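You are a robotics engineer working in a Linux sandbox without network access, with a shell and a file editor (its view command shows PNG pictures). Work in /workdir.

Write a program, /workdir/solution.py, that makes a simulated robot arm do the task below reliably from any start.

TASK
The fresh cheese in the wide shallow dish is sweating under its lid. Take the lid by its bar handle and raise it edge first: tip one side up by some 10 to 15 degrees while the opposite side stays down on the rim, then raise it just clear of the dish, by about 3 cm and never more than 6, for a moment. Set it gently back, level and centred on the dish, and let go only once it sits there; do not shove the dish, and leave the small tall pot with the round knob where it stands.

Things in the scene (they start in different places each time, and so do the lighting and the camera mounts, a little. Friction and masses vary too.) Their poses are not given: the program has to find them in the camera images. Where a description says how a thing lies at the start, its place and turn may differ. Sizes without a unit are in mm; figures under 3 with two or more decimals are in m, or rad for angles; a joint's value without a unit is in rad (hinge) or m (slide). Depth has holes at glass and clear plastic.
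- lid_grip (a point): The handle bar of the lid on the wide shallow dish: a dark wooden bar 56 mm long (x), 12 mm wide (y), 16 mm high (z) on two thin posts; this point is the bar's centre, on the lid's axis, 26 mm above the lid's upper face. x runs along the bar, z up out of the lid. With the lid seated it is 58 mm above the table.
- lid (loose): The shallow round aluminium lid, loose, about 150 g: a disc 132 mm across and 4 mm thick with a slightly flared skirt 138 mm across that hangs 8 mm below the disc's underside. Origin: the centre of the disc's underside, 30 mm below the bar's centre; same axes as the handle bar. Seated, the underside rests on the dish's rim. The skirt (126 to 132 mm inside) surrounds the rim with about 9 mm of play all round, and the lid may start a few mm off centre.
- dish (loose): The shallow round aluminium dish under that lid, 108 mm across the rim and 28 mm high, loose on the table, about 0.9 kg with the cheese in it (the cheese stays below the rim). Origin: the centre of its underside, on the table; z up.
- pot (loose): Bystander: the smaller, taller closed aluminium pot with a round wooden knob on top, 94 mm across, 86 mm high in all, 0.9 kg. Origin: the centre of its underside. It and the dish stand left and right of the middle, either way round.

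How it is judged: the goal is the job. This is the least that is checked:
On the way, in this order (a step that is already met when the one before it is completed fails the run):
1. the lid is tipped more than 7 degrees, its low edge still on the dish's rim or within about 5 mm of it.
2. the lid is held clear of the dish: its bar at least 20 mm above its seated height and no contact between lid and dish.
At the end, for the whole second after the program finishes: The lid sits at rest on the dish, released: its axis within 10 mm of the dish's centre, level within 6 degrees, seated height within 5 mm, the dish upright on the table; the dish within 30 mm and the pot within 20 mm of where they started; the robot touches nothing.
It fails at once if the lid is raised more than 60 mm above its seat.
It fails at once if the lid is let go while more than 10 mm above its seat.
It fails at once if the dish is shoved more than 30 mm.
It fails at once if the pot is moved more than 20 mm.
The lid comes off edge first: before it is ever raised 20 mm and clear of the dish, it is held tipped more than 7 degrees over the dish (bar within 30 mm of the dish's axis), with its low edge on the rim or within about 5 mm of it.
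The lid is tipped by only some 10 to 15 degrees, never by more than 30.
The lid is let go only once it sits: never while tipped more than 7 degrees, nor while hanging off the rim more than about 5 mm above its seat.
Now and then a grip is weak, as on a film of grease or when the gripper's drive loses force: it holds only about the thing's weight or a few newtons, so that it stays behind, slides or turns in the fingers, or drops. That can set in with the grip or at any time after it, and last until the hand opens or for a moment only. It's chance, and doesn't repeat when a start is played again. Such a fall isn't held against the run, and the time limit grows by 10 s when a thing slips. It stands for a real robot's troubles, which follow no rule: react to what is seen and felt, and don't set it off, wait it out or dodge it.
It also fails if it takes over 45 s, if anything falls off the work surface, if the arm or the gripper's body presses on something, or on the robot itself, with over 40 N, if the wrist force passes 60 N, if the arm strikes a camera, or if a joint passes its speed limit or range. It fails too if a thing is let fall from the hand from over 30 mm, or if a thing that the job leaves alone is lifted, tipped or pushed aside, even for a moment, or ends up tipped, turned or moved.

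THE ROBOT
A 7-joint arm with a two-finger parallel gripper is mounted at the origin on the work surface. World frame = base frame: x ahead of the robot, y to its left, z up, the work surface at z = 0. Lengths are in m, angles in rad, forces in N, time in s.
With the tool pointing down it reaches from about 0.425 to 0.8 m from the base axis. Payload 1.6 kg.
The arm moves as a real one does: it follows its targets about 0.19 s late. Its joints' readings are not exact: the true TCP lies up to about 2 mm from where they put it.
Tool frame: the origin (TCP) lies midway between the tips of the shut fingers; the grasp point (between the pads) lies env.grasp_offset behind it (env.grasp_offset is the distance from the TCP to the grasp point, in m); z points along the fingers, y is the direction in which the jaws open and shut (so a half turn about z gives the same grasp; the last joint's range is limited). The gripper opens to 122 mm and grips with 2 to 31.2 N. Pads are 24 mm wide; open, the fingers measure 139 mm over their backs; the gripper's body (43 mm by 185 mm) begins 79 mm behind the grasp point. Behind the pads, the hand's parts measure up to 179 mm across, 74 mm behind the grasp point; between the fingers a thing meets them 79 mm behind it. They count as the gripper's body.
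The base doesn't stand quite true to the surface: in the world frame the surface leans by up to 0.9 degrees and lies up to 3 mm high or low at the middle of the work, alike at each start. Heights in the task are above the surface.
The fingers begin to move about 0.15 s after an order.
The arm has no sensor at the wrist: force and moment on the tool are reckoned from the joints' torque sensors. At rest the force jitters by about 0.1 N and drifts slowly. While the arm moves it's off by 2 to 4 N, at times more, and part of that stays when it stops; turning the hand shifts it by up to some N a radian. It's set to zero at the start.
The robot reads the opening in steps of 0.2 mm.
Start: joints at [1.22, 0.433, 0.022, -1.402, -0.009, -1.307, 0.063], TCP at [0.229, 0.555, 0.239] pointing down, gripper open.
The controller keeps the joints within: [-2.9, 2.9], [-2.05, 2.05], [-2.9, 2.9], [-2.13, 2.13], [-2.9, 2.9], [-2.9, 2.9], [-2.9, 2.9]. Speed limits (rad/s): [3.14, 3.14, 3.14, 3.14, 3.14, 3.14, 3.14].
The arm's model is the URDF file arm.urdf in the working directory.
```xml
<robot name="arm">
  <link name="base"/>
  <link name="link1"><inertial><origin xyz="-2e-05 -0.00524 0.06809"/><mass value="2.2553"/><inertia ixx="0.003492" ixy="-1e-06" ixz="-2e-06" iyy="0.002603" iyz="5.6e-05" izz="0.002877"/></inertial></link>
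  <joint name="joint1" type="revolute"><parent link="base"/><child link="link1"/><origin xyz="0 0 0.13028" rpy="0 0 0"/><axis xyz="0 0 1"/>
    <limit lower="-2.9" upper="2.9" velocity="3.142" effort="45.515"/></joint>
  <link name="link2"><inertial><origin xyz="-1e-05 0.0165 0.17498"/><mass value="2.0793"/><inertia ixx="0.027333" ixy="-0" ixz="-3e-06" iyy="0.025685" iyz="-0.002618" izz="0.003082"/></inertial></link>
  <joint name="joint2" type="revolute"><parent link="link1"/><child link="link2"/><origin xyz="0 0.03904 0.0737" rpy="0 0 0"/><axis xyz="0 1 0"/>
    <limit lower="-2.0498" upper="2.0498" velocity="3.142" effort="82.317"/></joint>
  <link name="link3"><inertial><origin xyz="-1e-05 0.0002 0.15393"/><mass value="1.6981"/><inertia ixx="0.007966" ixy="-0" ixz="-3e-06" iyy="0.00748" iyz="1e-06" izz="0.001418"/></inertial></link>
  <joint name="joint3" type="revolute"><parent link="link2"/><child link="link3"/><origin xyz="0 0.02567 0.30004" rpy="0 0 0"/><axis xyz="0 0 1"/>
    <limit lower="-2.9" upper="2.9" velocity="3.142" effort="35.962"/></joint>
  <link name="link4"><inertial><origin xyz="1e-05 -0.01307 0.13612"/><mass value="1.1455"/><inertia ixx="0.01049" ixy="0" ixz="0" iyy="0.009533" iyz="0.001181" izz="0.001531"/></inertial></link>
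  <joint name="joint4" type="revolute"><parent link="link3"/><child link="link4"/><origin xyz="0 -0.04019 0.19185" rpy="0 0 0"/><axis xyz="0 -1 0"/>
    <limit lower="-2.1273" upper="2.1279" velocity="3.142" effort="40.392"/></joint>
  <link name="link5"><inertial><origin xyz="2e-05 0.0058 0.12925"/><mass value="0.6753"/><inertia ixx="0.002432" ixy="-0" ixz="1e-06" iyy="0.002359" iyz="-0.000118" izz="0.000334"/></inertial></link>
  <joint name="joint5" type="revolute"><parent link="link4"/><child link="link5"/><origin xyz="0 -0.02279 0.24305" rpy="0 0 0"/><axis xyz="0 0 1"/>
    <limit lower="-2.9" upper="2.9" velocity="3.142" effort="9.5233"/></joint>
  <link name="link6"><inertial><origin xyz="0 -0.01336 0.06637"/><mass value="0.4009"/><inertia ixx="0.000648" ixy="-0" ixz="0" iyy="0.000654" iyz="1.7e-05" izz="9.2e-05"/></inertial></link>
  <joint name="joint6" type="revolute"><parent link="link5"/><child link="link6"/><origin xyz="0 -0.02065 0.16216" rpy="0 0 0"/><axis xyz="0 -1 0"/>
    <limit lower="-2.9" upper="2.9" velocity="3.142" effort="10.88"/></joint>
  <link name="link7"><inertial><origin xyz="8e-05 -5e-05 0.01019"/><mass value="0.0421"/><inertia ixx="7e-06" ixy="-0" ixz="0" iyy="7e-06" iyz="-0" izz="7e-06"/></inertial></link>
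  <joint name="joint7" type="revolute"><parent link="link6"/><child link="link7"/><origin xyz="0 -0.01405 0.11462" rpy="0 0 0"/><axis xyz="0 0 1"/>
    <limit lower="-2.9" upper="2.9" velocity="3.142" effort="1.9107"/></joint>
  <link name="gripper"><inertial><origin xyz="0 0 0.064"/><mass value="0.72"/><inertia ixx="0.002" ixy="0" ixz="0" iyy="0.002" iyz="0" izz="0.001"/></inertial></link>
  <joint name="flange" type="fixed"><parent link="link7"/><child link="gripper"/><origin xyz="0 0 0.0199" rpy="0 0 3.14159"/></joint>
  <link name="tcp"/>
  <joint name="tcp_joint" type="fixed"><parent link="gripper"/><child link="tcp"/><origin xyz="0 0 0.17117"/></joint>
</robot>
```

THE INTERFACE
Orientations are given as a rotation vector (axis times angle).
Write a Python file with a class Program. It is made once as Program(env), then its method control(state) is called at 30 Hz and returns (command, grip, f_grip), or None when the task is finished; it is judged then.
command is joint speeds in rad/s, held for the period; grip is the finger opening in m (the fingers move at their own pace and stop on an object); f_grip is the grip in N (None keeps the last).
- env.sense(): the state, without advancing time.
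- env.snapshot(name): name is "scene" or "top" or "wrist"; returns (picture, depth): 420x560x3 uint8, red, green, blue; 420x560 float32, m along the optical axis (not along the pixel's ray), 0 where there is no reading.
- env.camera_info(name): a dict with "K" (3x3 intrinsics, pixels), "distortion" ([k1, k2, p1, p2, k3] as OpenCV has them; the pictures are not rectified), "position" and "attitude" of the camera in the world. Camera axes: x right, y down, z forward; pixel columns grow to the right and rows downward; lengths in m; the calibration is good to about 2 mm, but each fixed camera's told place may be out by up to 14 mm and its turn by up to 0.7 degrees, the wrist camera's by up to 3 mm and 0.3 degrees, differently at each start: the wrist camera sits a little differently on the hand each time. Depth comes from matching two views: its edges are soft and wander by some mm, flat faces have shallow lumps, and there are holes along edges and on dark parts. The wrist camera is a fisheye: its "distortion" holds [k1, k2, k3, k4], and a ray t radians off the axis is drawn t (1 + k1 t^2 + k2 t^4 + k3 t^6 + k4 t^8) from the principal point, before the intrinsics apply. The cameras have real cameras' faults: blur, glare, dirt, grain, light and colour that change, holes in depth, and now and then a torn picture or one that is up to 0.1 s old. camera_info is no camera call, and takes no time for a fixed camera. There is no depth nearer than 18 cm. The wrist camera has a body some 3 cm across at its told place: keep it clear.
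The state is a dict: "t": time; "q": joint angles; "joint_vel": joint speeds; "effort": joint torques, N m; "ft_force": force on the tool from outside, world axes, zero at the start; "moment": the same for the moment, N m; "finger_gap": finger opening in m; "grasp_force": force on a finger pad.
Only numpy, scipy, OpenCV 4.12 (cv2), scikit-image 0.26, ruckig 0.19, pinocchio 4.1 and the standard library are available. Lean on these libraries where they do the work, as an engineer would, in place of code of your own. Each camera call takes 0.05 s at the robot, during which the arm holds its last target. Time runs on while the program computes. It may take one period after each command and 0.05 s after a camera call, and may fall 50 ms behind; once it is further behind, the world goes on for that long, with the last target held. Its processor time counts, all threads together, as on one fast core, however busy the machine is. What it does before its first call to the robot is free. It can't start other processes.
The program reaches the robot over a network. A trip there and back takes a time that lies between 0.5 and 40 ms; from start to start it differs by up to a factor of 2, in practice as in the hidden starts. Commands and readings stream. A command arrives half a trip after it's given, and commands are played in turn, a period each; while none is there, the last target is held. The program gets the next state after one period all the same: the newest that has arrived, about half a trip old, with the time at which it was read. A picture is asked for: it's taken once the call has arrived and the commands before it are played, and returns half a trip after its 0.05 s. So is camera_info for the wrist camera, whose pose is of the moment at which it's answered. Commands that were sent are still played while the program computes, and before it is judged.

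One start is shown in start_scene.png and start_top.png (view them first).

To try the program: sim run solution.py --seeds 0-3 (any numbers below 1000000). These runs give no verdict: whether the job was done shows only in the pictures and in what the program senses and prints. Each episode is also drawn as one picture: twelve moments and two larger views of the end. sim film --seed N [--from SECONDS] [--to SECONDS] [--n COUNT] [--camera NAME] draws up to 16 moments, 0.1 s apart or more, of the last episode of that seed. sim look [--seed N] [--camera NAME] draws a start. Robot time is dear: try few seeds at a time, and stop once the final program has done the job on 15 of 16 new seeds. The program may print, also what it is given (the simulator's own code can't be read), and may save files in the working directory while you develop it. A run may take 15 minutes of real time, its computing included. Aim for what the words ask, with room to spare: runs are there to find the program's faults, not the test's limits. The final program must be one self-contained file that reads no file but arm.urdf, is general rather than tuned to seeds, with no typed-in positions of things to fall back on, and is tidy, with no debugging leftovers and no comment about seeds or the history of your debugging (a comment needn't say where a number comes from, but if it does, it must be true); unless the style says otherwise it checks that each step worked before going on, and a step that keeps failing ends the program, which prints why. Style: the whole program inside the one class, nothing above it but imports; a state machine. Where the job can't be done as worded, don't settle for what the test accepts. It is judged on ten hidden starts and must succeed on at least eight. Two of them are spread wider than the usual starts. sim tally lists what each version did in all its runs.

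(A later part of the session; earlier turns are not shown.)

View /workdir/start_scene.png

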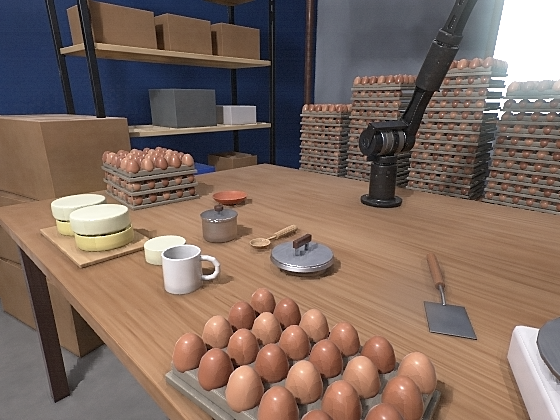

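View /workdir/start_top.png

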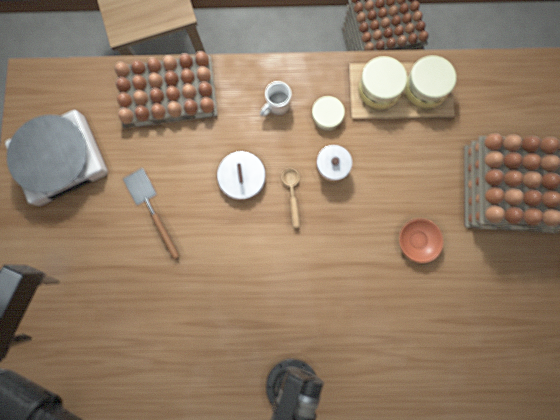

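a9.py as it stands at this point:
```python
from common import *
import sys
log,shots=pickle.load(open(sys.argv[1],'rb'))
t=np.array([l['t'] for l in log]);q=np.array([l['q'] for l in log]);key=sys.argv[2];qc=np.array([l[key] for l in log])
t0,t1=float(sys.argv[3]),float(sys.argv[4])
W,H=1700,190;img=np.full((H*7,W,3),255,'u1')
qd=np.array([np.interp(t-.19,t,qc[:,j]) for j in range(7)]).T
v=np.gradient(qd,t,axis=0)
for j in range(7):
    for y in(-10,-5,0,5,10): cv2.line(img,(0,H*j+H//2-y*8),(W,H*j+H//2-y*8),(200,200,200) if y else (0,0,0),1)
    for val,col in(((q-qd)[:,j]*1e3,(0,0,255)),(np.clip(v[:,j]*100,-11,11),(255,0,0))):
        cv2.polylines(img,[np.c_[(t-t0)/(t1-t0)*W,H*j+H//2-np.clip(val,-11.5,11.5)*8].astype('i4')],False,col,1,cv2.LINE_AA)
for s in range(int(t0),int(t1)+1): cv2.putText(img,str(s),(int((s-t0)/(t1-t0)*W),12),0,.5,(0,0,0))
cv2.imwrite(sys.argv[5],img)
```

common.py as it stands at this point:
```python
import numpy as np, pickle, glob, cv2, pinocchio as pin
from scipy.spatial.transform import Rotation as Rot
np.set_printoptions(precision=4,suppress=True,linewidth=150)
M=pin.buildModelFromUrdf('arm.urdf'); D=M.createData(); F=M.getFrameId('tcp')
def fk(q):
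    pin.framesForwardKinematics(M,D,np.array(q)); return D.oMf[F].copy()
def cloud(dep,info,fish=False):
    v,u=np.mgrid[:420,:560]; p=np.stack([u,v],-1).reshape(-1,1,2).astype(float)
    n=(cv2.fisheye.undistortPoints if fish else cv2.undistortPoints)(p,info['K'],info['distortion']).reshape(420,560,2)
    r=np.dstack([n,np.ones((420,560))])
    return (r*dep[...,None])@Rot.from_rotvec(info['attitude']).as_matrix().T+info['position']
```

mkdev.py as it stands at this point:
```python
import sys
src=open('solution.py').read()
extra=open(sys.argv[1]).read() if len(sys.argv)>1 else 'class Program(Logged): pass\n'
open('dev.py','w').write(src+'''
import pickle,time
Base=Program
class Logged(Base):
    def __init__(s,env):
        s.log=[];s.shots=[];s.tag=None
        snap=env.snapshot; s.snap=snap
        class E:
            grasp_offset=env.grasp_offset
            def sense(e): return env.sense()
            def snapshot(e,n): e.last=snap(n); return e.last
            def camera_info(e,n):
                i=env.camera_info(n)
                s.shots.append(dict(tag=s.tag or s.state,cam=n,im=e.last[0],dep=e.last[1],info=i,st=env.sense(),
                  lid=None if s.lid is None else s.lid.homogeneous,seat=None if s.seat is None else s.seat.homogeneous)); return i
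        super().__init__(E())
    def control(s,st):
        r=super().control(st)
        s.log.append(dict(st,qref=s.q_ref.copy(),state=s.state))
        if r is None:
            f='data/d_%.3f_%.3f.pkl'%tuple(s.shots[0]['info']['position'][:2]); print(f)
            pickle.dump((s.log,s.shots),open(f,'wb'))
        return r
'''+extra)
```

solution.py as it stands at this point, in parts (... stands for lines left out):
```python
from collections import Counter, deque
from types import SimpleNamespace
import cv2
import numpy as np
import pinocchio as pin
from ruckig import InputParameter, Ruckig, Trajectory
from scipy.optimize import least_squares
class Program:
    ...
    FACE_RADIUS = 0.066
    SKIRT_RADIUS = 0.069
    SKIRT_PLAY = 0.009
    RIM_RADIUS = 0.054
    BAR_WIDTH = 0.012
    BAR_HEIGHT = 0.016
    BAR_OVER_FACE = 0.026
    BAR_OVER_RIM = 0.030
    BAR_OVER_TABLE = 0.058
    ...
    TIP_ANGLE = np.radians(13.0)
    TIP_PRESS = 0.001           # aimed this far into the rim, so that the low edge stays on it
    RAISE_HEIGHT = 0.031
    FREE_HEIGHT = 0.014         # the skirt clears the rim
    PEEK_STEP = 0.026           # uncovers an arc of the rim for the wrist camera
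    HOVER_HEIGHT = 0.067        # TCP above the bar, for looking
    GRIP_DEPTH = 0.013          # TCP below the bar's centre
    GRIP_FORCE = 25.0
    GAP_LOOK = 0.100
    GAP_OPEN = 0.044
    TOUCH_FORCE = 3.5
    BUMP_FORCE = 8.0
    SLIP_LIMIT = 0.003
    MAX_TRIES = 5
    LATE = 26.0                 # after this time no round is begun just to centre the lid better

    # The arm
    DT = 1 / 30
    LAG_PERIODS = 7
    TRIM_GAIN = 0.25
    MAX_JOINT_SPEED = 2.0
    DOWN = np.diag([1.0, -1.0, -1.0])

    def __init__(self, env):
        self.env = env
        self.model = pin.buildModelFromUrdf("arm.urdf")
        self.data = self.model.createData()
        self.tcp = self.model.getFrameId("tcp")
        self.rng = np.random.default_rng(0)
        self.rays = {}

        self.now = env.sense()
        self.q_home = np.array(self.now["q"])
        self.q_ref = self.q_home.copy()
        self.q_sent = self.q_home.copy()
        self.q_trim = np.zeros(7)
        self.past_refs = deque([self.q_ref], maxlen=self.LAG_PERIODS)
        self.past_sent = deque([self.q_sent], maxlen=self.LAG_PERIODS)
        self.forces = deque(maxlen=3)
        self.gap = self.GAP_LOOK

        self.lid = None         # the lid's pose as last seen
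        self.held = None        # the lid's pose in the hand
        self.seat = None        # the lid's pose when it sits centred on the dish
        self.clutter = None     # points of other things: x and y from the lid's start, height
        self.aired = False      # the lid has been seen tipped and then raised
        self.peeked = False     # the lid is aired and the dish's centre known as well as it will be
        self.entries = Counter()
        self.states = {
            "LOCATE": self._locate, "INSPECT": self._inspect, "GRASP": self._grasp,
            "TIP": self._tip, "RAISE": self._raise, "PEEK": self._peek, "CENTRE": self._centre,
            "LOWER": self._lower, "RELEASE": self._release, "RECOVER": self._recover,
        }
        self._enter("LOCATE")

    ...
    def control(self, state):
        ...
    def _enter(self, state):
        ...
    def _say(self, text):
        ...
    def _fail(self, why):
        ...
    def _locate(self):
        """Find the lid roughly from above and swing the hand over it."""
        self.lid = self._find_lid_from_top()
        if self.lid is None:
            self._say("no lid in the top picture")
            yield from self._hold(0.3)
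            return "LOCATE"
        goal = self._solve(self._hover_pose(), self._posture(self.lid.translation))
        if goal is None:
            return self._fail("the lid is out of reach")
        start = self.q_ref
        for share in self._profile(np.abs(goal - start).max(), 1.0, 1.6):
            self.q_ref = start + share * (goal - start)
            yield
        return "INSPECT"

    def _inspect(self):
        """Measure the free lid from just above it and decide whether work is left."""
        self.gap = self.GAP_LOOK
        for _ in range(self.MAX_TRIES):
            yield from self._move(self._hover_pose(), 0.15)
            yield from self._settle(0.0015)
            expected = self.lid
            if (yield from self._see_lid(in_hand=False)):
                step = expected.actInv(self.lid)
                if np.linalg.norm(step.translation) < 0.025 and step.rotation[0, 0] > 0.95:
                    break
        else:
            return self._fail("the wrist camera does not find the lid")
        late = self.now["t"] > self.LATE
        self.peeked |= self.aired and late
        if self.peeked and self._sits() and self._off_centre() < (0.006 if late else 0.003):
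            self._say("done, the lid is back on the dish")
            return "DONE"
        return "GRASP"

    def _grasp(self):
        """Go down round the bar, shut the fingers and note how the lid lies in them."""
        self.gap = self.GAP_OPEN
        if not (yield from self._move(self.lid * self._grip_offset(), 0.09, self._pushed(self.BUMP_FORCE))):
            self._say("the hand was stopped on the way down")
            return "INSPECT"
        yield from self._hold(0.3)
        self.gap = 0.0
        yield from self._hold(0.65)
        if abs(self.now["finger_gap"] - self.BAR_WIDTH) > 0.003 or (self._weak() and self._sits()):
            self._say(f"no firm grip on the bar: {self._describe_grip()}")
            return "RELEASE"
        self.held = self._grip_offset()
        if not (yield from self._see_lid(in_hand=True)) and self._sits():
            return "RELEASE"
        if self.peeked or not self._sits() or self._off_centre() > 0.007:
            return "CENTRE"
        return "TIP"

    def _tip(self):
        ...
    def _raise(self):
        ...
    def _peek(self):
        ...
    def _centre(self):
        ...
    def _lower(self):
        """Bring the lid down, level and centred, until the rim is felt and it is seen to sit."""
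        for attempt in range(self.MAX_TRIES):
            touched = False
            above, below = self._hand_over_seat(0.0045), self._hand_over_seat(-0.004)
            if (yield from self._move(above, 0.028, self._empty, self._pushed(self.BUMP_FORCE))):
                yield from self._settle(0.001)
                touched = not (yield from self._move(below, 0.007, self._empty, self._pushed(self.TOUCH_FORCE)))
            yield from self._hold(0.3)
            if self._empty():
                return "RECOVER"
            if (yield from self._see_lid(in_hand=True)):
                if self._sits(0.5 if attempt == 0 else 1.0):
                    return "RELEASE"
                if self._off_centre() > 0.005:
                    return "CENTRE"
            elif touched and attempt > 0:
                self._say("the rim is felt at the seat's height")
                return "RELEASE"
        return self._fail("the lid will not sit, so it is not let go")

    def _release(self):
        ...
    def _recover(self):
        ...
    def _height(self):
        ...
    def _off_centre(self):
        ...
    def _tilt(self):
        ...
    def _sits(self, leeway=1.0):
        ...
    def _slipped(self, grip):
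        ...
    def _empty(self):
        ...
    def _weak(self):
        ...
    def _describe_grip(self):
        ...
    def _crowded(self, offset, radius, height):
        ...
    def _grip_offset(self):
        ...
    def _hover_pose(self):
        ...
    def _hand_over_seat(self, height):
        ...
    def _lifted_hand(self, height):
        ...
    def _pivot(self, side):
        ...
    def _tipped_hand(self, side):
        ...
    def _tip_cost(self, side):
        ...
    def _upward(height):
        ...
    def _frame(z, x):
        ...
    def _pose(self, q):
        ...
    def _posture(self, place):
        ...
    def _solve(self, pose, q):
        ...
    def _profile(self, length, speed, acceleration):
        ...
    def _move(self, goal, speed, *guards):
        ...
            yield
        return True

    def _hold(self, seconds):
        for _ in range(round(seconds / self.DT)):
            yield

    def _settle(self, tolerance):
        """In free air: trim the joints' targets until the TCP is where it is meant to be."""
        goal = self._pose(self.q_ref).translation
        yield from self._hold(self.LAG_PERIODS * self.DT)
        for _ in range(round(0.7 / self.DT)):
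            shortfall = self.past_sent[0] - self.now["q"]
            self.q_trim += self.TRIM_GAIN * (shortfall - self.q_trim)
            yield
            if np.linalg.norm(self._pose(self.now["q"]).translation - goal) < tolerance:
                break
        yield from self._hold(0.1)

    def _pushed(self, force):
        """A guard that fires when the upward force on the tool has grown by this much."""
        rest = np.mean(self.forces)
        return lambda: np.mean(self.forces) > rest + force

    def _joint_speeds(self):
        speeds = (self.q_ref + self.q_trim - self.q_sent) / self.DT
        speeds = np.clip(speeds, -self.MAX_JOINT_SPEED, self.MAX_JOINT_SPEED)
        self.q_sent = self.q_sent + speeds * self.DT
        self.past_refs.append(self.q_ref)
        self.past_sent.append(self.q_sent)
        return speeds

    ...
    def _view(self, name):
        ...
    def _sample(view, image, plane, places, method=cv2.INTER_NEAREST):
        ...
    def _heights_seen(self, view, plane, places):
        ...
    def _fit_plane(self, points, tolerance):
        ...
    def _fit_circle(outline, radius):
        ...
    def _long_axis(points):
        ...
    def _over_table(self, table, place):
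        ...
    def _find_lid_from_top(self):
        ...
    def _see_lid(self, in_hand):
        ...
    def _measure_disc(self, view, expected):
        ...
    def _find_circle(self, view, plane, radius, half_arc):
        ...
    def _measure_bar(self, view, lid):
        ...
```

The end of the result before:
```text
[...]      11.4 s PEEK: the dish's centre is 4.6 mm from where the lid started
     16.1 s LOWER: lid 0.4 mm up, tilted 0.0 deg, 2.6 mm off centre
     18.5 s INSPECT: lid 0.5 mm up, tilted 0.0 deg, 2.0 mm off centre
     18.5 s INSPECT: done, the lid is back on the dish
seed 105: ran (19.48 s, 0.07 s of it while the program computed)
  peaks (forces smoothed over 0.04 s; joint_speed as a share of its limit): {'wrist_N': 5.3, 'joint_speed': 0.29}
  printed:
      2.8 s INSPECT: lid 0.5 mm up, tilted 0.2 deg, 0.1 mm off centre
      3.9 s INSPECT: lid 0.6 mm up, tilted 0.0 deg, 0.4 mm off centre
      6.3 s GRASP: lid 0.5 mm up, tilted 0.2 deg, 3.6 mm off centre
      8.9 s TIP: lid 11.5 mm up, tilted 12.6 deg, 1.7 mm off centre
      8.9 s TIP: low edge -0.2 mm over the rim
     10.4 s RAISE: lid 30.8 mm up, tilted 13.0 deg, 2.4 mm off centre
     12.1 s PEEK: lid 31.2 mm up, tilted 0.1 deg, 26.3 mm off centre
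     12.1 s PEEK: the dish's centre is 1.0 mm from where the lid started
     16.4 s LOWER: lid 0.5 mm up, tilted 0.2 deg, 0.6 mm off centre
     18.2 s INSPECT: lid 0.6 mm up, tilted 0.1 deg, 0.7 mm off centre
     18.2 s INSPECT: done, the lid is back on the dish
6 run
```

```bash
cd /workdir; sed -i 's/qref=s.q_ref.copy(),/qref=s.q_ref.copy(),qc=s.q_sent.copy(),trim=s.q_trim.copy(),/' mkdev.py; python mkdev.py; f=$(sim run dev.py --seeds 102 | tee /dev/stderr | grep -o 'data/d.*pkl'); python a9.py $f qref 10 29 m2.png; python - <<E
from common import *
log,_=pickle.load(open('$f','rb'))
for k,l in enumerate(log):
    if 12<l['t']<19.5 and k%3==0: print('%.2f'%l['t'],l['state'],((l['q']-log[k-7]['qref'])*1e3).round(1),(l['trim']*1e3).round(1),((fk(l['q']).translation-fk(log[k-7]['qref']).translation)*1e3).round(1))
E
```

```text
12.07 CENTRE [ 1.5  0.   0.6 -1.4  0.7  1.5  0.4] [ 5.9  9.5  4.6 -2.2  4.5  2.8  3.1] [-0.9  1.5 -0.5]
12.17 CENTRE [-0.  -0.3  0.2 -1.5  0.9  1.7  1.7] [ 5.9  9.5  4.6 -2.2  4.5  2.8  3.1] [-0.4  0.3 -0.4]
12.27 CENTRE [-1.  -0.8  0.1 -1.6  1.2  1.2  2.5] [ 5.9  9.5  4.6 -2.2  4.5  2.8  3.1] [-0.3 -0.3 -0. ]
12.37 CENTRE [-0.5 -1.7  0.3 -1.5  0.8 -0.1  2.6] [ 5.9  9.5  4.6 -2.2  4.5  2.8  3.1] [-0.6 -0.2  0.6]
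12.47 CENTRE [ 1.7 -2.8  0.6 -1.4  0.8 -1.1  2.1] [ 5.9  9.5  4.6 -2.2  4.5  2.8  3.1] [-1.3  1.2  1.3]
12.57 CENTRE [ 3.5 -3.8  1.5 -1.3  1.5 -0.5  1.2] [ 5.9  9.5  4.6 -2.2  4.5  2.8  3.1] [-1.8  3.   2. ]
12.67 CENTRE [ 2.6 -4.6  1.1 -1.1  0.8 -0.2  0.5] [ 5.9  9.5  4.6 -2.2  4.5  2.8  3.1] [-1.   2.2  2.7]
12.77 LOWER [ 2.1 -5.   0.8 -1.   0.9  0.1  0.1] [ 5.9  9.5  4.6 -2.2  4.5  2.8  3.1] [-0.7  1.9  2.9]
12.87 LOWER [ 1.9 -5.1  0.7 -1.   0.7  0.5  0.4] [ 5.9  9.5  4.6 -2.2  4.5  2.8  3.1] [-0.5  1.8  3. ]
12.97 LOWER [ 1.9 -4.   0.5 -1.   0.5  0.8  0.8] [ 5.9  9.5  4.6 -2.2  4.5  2.8  3.1] [-0.5  1.6  2.2]
13.07 LOWER [ 1.8 -2.2  0.4 -1.3  0.4  1.3  1. ] [ 5.9  9.5  4.6 -2.2  4.5  2.8  3.1] [-0.7  1.5  1. ]
13.17 LOWER [ 1.7 -0.7  0.4 -1.8  0.3  2.   1.1] [ 5.9  9.5  4.6 -2.2  4.5  2.8  3.1] [-0.9  1.4 -0.2]
13.27 LOWER [ 1.5  0.3  0.2 -1.9  0.   2.5  1.2] [ 5.9  9.5  4.6 -2.2  4.5  2.8  3.1] [-0.8  1.2 -0.8]
13.37 LOWER [ 1.8  0.7  0.4 -1.8  0.3  2.5  1.2] [ 5.9  9.5  4.6 -2.2  4.5  2.8  3.1] [-1.   1.5 -1.1]
13.47 LOWER [ 2.   0.8  0.5 -1.7  0.3  2.3  1.1] [ 5.9  9.5  4.6 -2.2  4.5  2.8  3.1] [-1.1  1.6 -1.1]
13.57 LOWER [ 2.   0.9  0.5 -1.6  0.3  2.3  1.1] [ 5.9  9.5  4.6 -2.2  4.5  2.8  3.1] [-1.1  1.6 -1.1]
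13.67 LOWER [ 2.   0.8  0.5 -1.6  0.3  2.1  1.1] [ 5.9  9.5  4.6 -2.2  4.5  2.8  3.1] [-1.1  1.6 -1.1]
13.77 LOWER [ 2.   0.5  0.6 -1.4  0.4  1.7  1. ] [ 5.9  9.5  4.6 -2.2  4.5  2.8  3.1] [-1.1  1.6 -0.8]
13.87 LOWER [ 1.9  0.2  0.7 -1.2  0.6  1.1  0.9] [ 5.9  9.5  4.6 -2.2  4.5  2.8  3.1] [-1.1  1.6 -0.5]
13.97 LOWER [ 1.8 -0.1  0.7 -1.   0.7  0.7  0.9] [ 5.9  9.5  4.6 -2.2  4.5  2.8  3.1] [-1.1  1.6 -0.3]
14.07 LOWER [ 1.8 -0.2  0.8 -0.9  0.7  0.7  0.9] [ 5.9  9.5  4.6 -2.2  4.5  2.8  3.1] [-1.   1.6 -0.2]
14.17 LOWER [ 1.8 -0.1  0.7 -1.   0.6  1.   0.9] [ 5.9  9.5  4.6 -2.2  4.5  2.8  3.1] [-1.   1.6 -0.2]
14.27 LOWER [ 1.8 -0.1  0.7 -1.1  0.6  1.1  0.9] [ 4.9  9.6  4.2 -1.6  4.2  2.2  2.6] [-1.   1.6 -0.3]
14.37 LOWER [ 1.8 -0.1  0.6 -1.   0.5  1.1  0.9] [ 4.4  9.6  4.  -1.3  4.1  1.9  2.3] [-1.   1.5 -0.3]
14.47 LOWER [ 1.8  0.   0.3 -1.   0.3  1.1  0.9] [ 4.   9.5  4.  -1.   4.   1.7  2.1] [-0.9  1.3 -0.4]
14.57 LOWER [ 1.8  0.   0.2 -1.   0.2  1.1  0.9] [ 3.3  9.5  3.9 -0.7  4.   1.3  1.8] [-0.8  1.3 -0.4]
14.67 LOWER [ 1.8  0.1  0.2 -1.   0.1  0.8  0.9] [ 2.8  9.5  3.9 -0.4  3.9  1.1  1.5] [-0.9  1.2 -0.4]
14.77 LOWER [ 1.8  0.1  0.1 -1.1  0.1  0.1  0.8] [ 2.3  9.5  3.9 -0.1  3.9  1.2  1.3] [-1.   0.9 -0.4]
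14.87 LOWER [ 1.5  0.1  0.1 -1.   0.1 -0.1 -0. ] [1.8 9.5 3.8 0.3 3.9 1.2 1.4] [-1.   0.8 -0.4]
14.97 LOWER [ 0.1  0.   0.  -1.   0.  -0.3 -0.3] [1.8 9.5 3.8 0.3 3.9 1.2 1.4] [-0.6 -0.2 -0.4]
15.07 LOWER [-1.   0.   0.  -1.1  0.  -0.4 -0.5] [1.8 9.5 3.8 0.3 3.9 1.2 1.4] [-0.3 -0.9 -0.4]
15.17 LOWER [-1.7  0.   0.  -1.   0.  -0.4 -0.6] [1.8 9.5 3.8 0.3 3.9 1.2 1.4] [-0.1 -1.3 -0.4]
15.27 LOWER [-2.1  0.   0.  -1.   0.  -0.4 -0.6] [1.8 9.5 3.8 0.3 3.9 1.2 1.4] [-0.  -1.5 -0.4]
15.37 LOWER [-2.3 -0.1  0.1 -1.  -0.1 -0.6 -0.7] [1.8 9.5 3.8 0.3 3.9 1.2 1.4] [ 0.1 -1.7 -0.3]
15.47 LOWER [-2.4  0.1  0.2 -0.4 -0.2 -1.1 -0.7] [1.8 9.5 3.8 0.3 3.9 1.2 1.4] [ 0.2 -1.7 -0.2]
15.57 LOWER [-2.4  0.3 -0.1  0.2  0.  -0.9 -0.8] [1.8 9.5 3.8 0.3 3.9 1.2 1.4] [ 0.6 -1.7 -0.1]
15.67 LOWER [-2.7  0.3 -0.4  0.7 -0.2 -0.7 -1.1] [1.8 9.5 3.8 0.3 3.9 1.2 1.4] [ 1.  -1.9  0. ]
15.77 LOWER [-2.7  0.3 -0.2  1.3 -0.1 -0.5 -1.3] [1.8 9.5 3.8 0.3 3.9 1.2 1.4] [ 1.3 -1.6  0.2]
15.87 LOWER [-2.9  0.3 -0.2  1.8 -0.2 -0.4 -1.5] [1.8 9.5 3.8 0.3 3.9 1.2 1.4] [ 1.6 -1.7  0.4]
15.97 LOWER [-3.   0.2 -0.2  2.3 -0.1 -0.3 -1.8] [1.8 9.5 3.8 0.3 3.9 1.2 1.4] [ 1.9 -1.6  0.6]
16.07 LOWER [-3.2  0.2 -0.1  2.8 -0.1 -0.3 -1.3] [1.8 9.5 3.8 0.3 3.9 1.2 1.4] [ 2.2 -1.5  0.8]
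16.17 LOWER [-3.3 -0.2 -0.   3.5 -0.2 -1.2 -0.6] [1.8 9.5 3.8 0.3 3.9 1.2 1.4] [ 2.4 -1.6  1.3]
16.27 LOWER [-3.5 -0.8  0.   4.2 -0.3 -1.4 -0.3] [1.8 9.5 3.8 0.3 3.9 1.2 1.4] [ 2.9 -1.6  1.9]
16.37 LOWER [-3.6 -1.3  0.1  5.  -0.4 -1.8 -0.3] [1.8 9.5 3.8 0.3 3.9 1.2 1.4] [ 3.3 -1.5  2.5]
16.47 LOWER [-3.8 -2.   0.2  5.6 -0.2 -2.4 -0.4] [1.8 9.5 3.8 0.3 3.9 1.2 1.4] [ 3.5 -1.5  3.2]
16.57 LOWER [-3.6 -1.  -0.1  4.9 -0.7 -0.7 -0.1] [1.8 9.5 3.8 0.3 3.9 1.2 1.4] [ 3.5 -1.5  2.3]
16.72 RELEASE [-3.5 -1.2 -0.   4.3 -1.   0.1  0. ] [1.8 9.5 3.8 0.3 3.9 1.2 1.4] [ 3.5 -1.5  2.3]
16.82 RELEASE [-3.6 -1.2 -0.1  4.3 -1.   0.1  0. ] [1.8 9.5 3.8 0.3 3.9 1.2 1.4] [ 3.5 -1.5  2.3]
16.92 RELEASE [-3.6  1.  -0.2  1.6 -0.4  6.1 -2. ] [1.8 9.5 3.8 0.3 3.9 1.2 1.4] [ 3.2 -0.9 -0.2]
17.02 INSPECT [-3.4  1.3 -0.2  1.1 -0.6  1.4 -2. ] [1.8 9.5 3.8 0.3 3.9 1.2 1.4] [ 1.8 -1.8 -0.5]
17.12 INSPECT [-2.9  1.7 -0.1  1.  -0.5 -0.6 -1.8] [1.8 9.5 3.8 0.3 3.9 1.2 1.4] [ 1.  -1.9 -0.8]
17.22 INSPECT [-2.5  1.6 -0.1  1.1 -0.5 -0.8 -1.6] [1.8 9.5 3.8 0.3 3.9 1.2 1.4] [ 0.9 -1.7 -0.7]
17.32 INSPECT [-2.5  2.1 -0.2  0.7 -0.3 -3.2 -1.4] [1.8 9.5 3.8 0.3 3.9 1.2 1.4] [ 0.1 -2.2 -1.1]
17.42 INSPECT [-2.   5.5 -0.9 -1.8  0.5 -4.4 -0.7] [1.8 9.5 3.8 0.3 3.9 1.2 1.4] [-2.1 -3.1 -4.2]
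17.52 INSPECT [ -1.2   6.3  -2.4  -1.1   0.7 -10.3  -0.7] [1.8 9.5 3.8 0.3 3.9 1.2 1.4] [-3.3 -4.4 -4.6]
17.62 INSPECT [-0.2  2.7 -2.2  2.6  0.5 -8.8 -1.1] [1.8 9.5 3.8 0.3 3.9 1.2 1.4] [-0.9 -2.6 -1. ]
17.72 INSPECT [ 0.9  0.  -0.5  4.2  0.6 -4.4 -1.2] [1.8 9.5 3.8 0.3 3.9 1.2 1.4] [0.6 0.4 1.4]
17.82 INSPECT [ 0.4 -1.3 -0.2  4.3  0.2 -2.3 -1. ] [1.8 9.5 3.8 0.3 3.9 1.2 1.4] [1.4 0.5 2.4]
17.92 INSPECT [-0.6 -1.1 -0.5  2.7 -0.2 -0.2 -0.7] [1.8 9.5 3.8 0.3 3.9 1.2 1.4] [ 1.5 -0.2  1.7]
18.02 INSPECT [-1.3 -0.3 -0.5  1.  -0.2  2.  -0.4] [1.8 9.5 3.8 0.3 3.9 1.2 1.4] [ 1.5 -0.6  0.6]
18.12 INSPECT [-1.9  0.4 -0.5 -0.3 -0.2  3.1 -0.3] [1.8 9.5 3.8 0.3 3.9 1.2 1.4] [ 1.2 -0.9 -0.4]
18.22 INSPECT [-2.2  0.7 -0.4 -0.2 -0.1  1.9 -0.5] [1.8 9.5 3.8 0.3 3.9 1.2 1.4] [ 1.1 -1.3 -0.5]
18.32 INSPECT [-2.4  0.6 -0.2  0.4 -0.   0.5 -0.6] [2.4 9.3 3.9 0.2 3.9 1.1 1.6] [ 1.  -1.4 -0.3]
18.42 INSPECT [-2.5  0.5 -0.1  0.8 -0.  -0.1 -0.7] [ 3.5  9.1  3.9 -0.2  3.9  1.2  1.9] [ 1.  -1.5 -0.1]
18.52 INSPECT [-2.5  0.2  0.   0.8  0.  -0.4 -0.7] [ 3.9  9.1  3.9 -0.4  3.9  1.4  2. ] [ 0.9 -1.4  0.2]
18.62 INSPECT [-2.5 -0.1  0.   0.9 -0.  -0.4 -0.7] [ 4.8  9.2  3.9 -0.7  3.9  1.4  2.2] [ 1.  -1.4  0.4]
18.72 INSPECT [-2.5 -0.2  0.   0.8  0.  -0.4 -0.7] [ 5.6  9.2  3.9 -0.9  3.9  1.6  2.5] [ 1.  -1.4  0.4]
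18.82 INSPECT [-2.4 -0.2 -0.   0.9 -0.  -0.4 -0.7] [ 6.2  9.3  3.9 -1.2  3.9  1.7  2.6] [ 1.  -1.4  0.5]
18.92 INSPECT [-1.3 -0.2  0.   0.8  0.  -0.4 -0.7] [ 6.4  9.3  3.9 -1.3  3.9  1.8  2.7] [ 0.6 -0.7  0.4]
19.07 GRASP [ 0.8 -0.2  0.   0.8  0.  -0.4 -0.1] [ 6.4  9.3  3.9 -1.3  3.9  1.8  2.7] [0.  0.6 0.5]
19.18 GRASP [ 1.6 -0.2  0.1  0.8  0.  -0.4  0.1] [ 6.4  9.3  3.9 -1.3  3.9  1.8  2.7] [-0.2  1.1  0.5]
19.27 GRASP [ 2.1 -0.2  0.   0.8  0.  -0.1  0.3] [ 6.4  9.3  3.9 -1.3  3.9  1.8  2.7] [-0.2  1.4  0.5]
19.38 GRASP [ 2.3 -0.8  0.2  1.5  0.1  1.7  0.6] [ 6.4  9.3  3.9 -1.3  3.9  1.8  2.7] [0.4 2.1 1.1]
19.48 GRASP [ 2.4 -3.5  0.7  2.   0.6  4.   0.8] [ 6.4  9.3  3.9 -1.3  3.9  1.8  2.7] [1.2 3.2 3. ]
seed 102: ran (29.33 s, 0.13 s of it while the program computed)
  peaks (forces smoothed over 0.04 s; joint_speed as a share of its limit): {'wrist_N': 6.48, 'joint_speed': 0.32}
  printed:
      3.3 s INSPECT: lid 0.6 mm up, tilted 0.1 deg, 0.1 mm off centre
      5.8 s GRASP: lid 0.6 mm up, tilted 0.3 deg, 2.0 mm off centre
      8.5 s TIP: lid 10.9 mm up, tilted 12.6 deg, 3.0 mm off centre
      8.5 s TIP: low edge 0.0 mm over the rim
      9.9 s RAISE: lid 30.7 mm up, tilted 13.0 deg, 2.2 mm off centre
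     11.7 s PEEK: lid 30.6 mm up, tilted 0.3 deg, 23.8 mm off centre
     11.7 s PEEK: the dish's centre is 5.5 mm from where the lid started
     16.7 s LOWER: lid 0.7 mm up, tilted 0.3 deg, 3.8 mm off centre
     19.0 s INSPECT: lid 0.6 mm up, tilted 0.1 deg, 3.5 mm off centre
     21.5 s GRASP: lid 0.5 mm up, tilted 0.4 deg, 4.3 mm off centre
     26.1 s LOWER: lid 0.6 mm up, tilted 0.2 deg, 1.0 mm off centre
     28.0 s INSPECT: lid 0.6 mm up, tilted 0.1 deg, 1.3 mm off centre
     28.0 s INSPECT: done, the lid is back on the dish
    data/d_0.345_0.001.pkl
seed 102 drawn, picture: /workdir/pics/film_32_102.png
1 run
```

```bash
cd /workdir; python - <<E
from common import *
nom=np.array([1.22, 0.433, 0.022, -1.402, -0.009, -1.307, 0.063])
for f in ['data/d_0.345_0.001.pkl','data/p1_0.192.pkl','data/p1_-0.139.pkl']:
    log,_=pickle.load(open(f,'rb'))
    qc=np.array([l['qc'] for l in log]);q=np.array([l['q'] for l in log]);qr=np.array([l['qref'] for l in log])
    k=[k for k in range(100,len(q)) if abs(qr[k]-qr[k-14]).max()<1e-3]
    e=(qc[np.array(k)-7]-q[k])*1e3
    print(((q[0]-nom)*1e3).round(1),np.median(e,0).round(1),e.std(0).round(1))
for f in sorted(glob.glob('data/d_*')): print(((pickle.load(open(f,'rb'))[0][0]['q']-nom)*1e3).round(1))
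E
```

```text
[ 4.5  9.5  3.8 -0.8  3.4  1.8  1.9] [ 4.1  9.5  3.9 -1.   3.9  1.7  2.1] [1.  0.6 0.1 1.1 0.2 1.3 0.7]
[ 4.5  9.5  3.8 -0.8  3.4  1.8  1.9] [ 4.4  9.4  3.9 -0.9  3.8  1.5  2.3] [1.5 0.9 1.  0.9 0.5 1.5 1.7]
[ 4.5  9.5  3.8 -0.8  3.4  1.8  1.9] [ 4.1  9.6  3.9 -1.   3.9  1.7  2.2] [0.5 1.4 1.4 1.3 0.8 1.7 1.4]
[ 4.5  9.5  3.8 -0.8  3.4  1.8  1.9]
[ 4.5  9.5  3.8 -0.8  3.4  1.8  1.9]
[ 4.5  9.5  3.8 -0.8  3.4  1.8  1.9]
[ 4.5  9.5  3.8 -0.8  3.4  1.8  1.9]
[ 4.5  9.5  3.8 -0.8  3.4  1.8  1.9]
[ 4.5  9.5  3.8 -0.8  3.4  1.8  1.9]
[ 4.5  9.5  3.8 -0.8  3.4  1.8  1.9]
[ 4.5  9.5  3.8 -0.8  3.4  1.8  1.9]
[ 4.5  9.5  3.8 -0.8  3.4  1.8  1.9]
[ 4.5  9.5  3.8 -0.8  3.4  1.8  1.9]
[ 4.5  9.5  3.8 -0.8  3.4  1.8  1.9]
[ 4.5  9.5  3.8 -0.8  3.4  1.8  1.9]
```

```bash
cd /workdir; python - <<'E'
s=open('solution.py').read()
def R(a,b):
    global s
    assert s.count(a)==1,a
    s=s.replace(a,b)
R("    TRIM_GAIN = 0.25\n","    START = np.array([1.22, 0.433, 0.022, -1.402, -0.009, -1.307, 0.063])\n")
a=s.index('        self.q_home = np.array(');b=s.index('        self.forces = deque')
s=s[:a]+'''        # Speeds add up from the controller's first target, which the first reading misses a little.
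        at_start = np.abs(self.now["q"] - self.START).max() < 0.02
        self.q_ref = self.START if at_start else np.array(self.now["q"])
        self.q_sent = self.q_ref
        self.past_refs = deque([self.q_ref], maxlen=self.LAG_PERIODS)
'''+s[b:]
s=s.replace('self.q_home','self.START')
a=s.index('    def _settle(');b=s.index('    def _pushed(')
s=s[:a]+s[b:]
R("self._settle(0.0015)","self._hold(0.5)")
R("self._settle(0.001)","self._hold(0.3)")
R("self.q_ref + self.q_trim - self.q_sent","self.q_ref - self.q_sent")
R("        self.past_sent.append(self.q_sent)\n","")
open('solution.py','w').write(s)
E
grep -n "trim\|past_sent" solution.py; sim run solution.py --seeds 102,200-204 | grep -v drawn
```

```text
seed 102: ran (18.67 s, 0.07 s of it while the program computed)
  peaks (forces smoothed over 0.04 s; joint_speed as a share of its limit): {'wrist_N': 5.95, 'joint_speed': 0.32}
  printed:
      2.7 s INSPECT: lid 0.7 mm up, tilted 0.2 deg, 0.1 mm off centre
      5.3 s GRASP: lid 0.6 mm up, tilted 0.0 deg, 2.9 mm off centre
      7.9 s TIP: lid 10.9 mm up, tilted 12.5 deg, 3.9 mm off centre
      7.9 s TIP: low edge 0.2 mm over the rim
      9.4 s RAISE: lid 30.6 mm up, tilted 13.0 deg, 4.4 mm off centre
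     11.1 s PEEK: lid 31.2 mm up, tilted 0.3 deg, 25.7 mm off centre
     11.2 s PEEK: the dish's centre is 1.7 mm from where the lid started
     15.4 s LOWER: lid 0.6 mm up, tilted 0.1 deg, 0.4 mm off centre
     17.4 s INSPECT: lid 0.6 mm up, tilted 0.1 deg, 0.8 mm off centre
     17.4 s INSPECT: done, the lid is back on the dish
seed 200: ran (18.07 s, 0.13 s of it while the program computed)
  peaks (forces smoothed over 0.04 s; joint_speed as a share of its limit): {'wrist_N': 6.9, 'joint_speed': 0.26}
  printed:
      2.1 s INSPECT: lid 0.5 mm up, tilted 0.0 deg, 0.0 mm off centre
      4.7 s GRASP: lid 0.4 mm up, tilted 0.1 deg, 0.1 mm off centre
      7.3 s TIP: lid 10.6 mm up, tilted 12.9 deg, 1.5 mm off centre
      7.3 s TIP: low edge -0.7 mm over the rim
      8.8 s RAISE: lid 31.1 mm up, tilted 13.0 deg, 1.5 mm off centre
     10.5 s PEEK: lid 31.0 mm up, tilted 0.1 deg, 26.3 mm off centre
     10.6 s PEEK: the dish's centre is 1.4 mm from where the lid started
     14.8 s LOWER: lid 0.4 mm up, tilted 0.2 deg, 0.9 mm off centre
     16.8 s INSPECT: lid 0.5 mm up, tilted 0.1 deg, 0.7 mm off centre
     16.8 s INSPECT: done, the lid is back on the dish
seed 201: ran (17.85 s, 0.13 s of it while the program computed)
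  peaks (forces smoothed over 0.04 s; joint_speed as a share of its limit): {'wrist_N': 5.19, 'joint_speed': 0.3}
  printed:
      2.3 s INSPECT: lid 0.6 mm up, tilted 0.0 deg, 0.0 mm off centre
      4.7 s GRASP: lid 0.5 mm up, tilted 0.1 deg, 0.8 mm off centre
      7.3 s TIP: lid 10.8 mm up, tilted 12.8 deg, 2.4 mm off centre
      7.3 s TIP: low edge -0.3 mm over the rim
      8.8 s RAISE: lid 30.9 mm up, tilted 13.1 deg, 2.0 mm off centre
     10.5 s PEEK: lid 31.0 mm up, tilted 0.1 deg, 26.0 mm off centre
     10.5 s PEEK: the dish's centre is 4.8 mm from where the lid started
     14.6 s LOWER: lid 0.5 mm up, tilted 0.1 deg, 0.6 mm off centre
     16.6 s INSPECT: lid 0.6 mm up, tilted 0.0 deg, 0.4 mm off centre
     16.6 s INSPECT: done, the lid is back on the dish
seed 202: ran (18.91 s, 0.08 s of it while the program computed)
  peaks (forces smoothed over 0.04 s; joint_speed as a share of its limit): {'wrist_N': 7.0, 'joint_speed': 0.32}
  printed:
      2.9 s INSPECT: lid 0.7 mm up, tilted 0.1 deg, 0.0 mm off centre
      5.4 s GRASP: lid 0.6 mm up, tilted 0.1 deg, 2.7 mm off centre
      8.0 s TIP: lid 11.1 mm up, tilted 12.6 deg, 3.0 mm off centre
      8.0 s TIP: low edge 0.1 mm over the rim
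      9.5 s RAISE: lid 30.9 mm up, tilted 12.9 deg, 3.0 mm off centre
     11.2 s PEEK: lid 31.3 mm up, tilted 0.0 deg, 25.8 mm off centre
     11.3 s PEEK: the dish's centre is 5.9 mm from where the lid started
     15.7 s LOWER: lid 0.6 mm up, tilted 0.1 deg, 0.4 mm off centre
     17.6 s INSPECT: lid 0.7 mm up, tilted 0.1 deg, 0.6 mm off centre
     17.6 s INSPECT: done, the lid is back on the dish
seed 203: ran (18.47 s, 0.07 s of it while the program computed)
  peaks (forces smoothed over 0.04 s; joint_speed as a share of its limit): {'wrist_N': 8.5, 'joint_speed': 0.32}
  printed:
      2.5 s INSPECT: lid 0.5 mm up, tilted 0.1 deg, 0.1 mm off centre
      5.0 s GRASP: lid 0.4 mm up, tilted 0.2 deg, 0.8 mm off centre
      7.7 s TIP: lid 10.9 mm up, tilted 12.2 deg, 2.2 mm off centre
      7.7 s TIP: low edge 0.4 mm over the rim
      9.1 s RAISE: lid 30.8 mm up, tilted 12.7 deg, 0.8 mm off centre
     10.9 s PEEK: lid 31.3 mm up, tilted 0.5 deg, 25.6 mm off centre
     10.9 s PEEK: the dish's centre is 4.2 mm from where the lid started
     15.2 s LOWER: lid 0.4 mm up, tilted 0.2 deg, 0.9 mm off centre
     17.2 s INSPECT: lid 0.5 mm up, tilted 0.0 deg, 1.0 mm off centre
     17.2 s INSPECT: done, the lid is back on the dish
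seed 204: ran (18.39 s, 0.07 s of it while the program computed)
  peaks (forces smoothed over 0.04 s; joint_speed as a share of its limit): {'wrist_N': 6.71, 'joint_speed': 0.32}
  printed:
      2.5 s INSPECT: lid 0.4 mm up, tilted 0.1 deg, 0.1 mm off centre
      5.0 s GRASP: lid 0.3 mm up, tilted 0.2 deg, 0.5 mm off centre
      7.6 s TIP: lid 10.5 mm up, tilted 12.7 deg, 2.1 mm off centre
      7.6 s TIP: low edge -0.5 mm over the rim
      9.1 s RAISE: lid 30.7 mm up, tilted 13.0 deg, 2.1 mm off centre
     10.8 s PEEK: lid 31.2 mm up, tilted 0.2 deg, 25.4 mm off centre
     10.8 s PEEK: the dish's centre is 1.0 mm from where the lid started
     15.1 s LOWER: lid 0.2 mm up, tilted 0.3 deg, 1.0 mm off centre
     17.1 s INSPECT: lid 0.4 mm up, tilted 0.1 deg, 0.7 mm off centre
     17.1 s INSPECT: done, the lid is back on the dish
6 run
```

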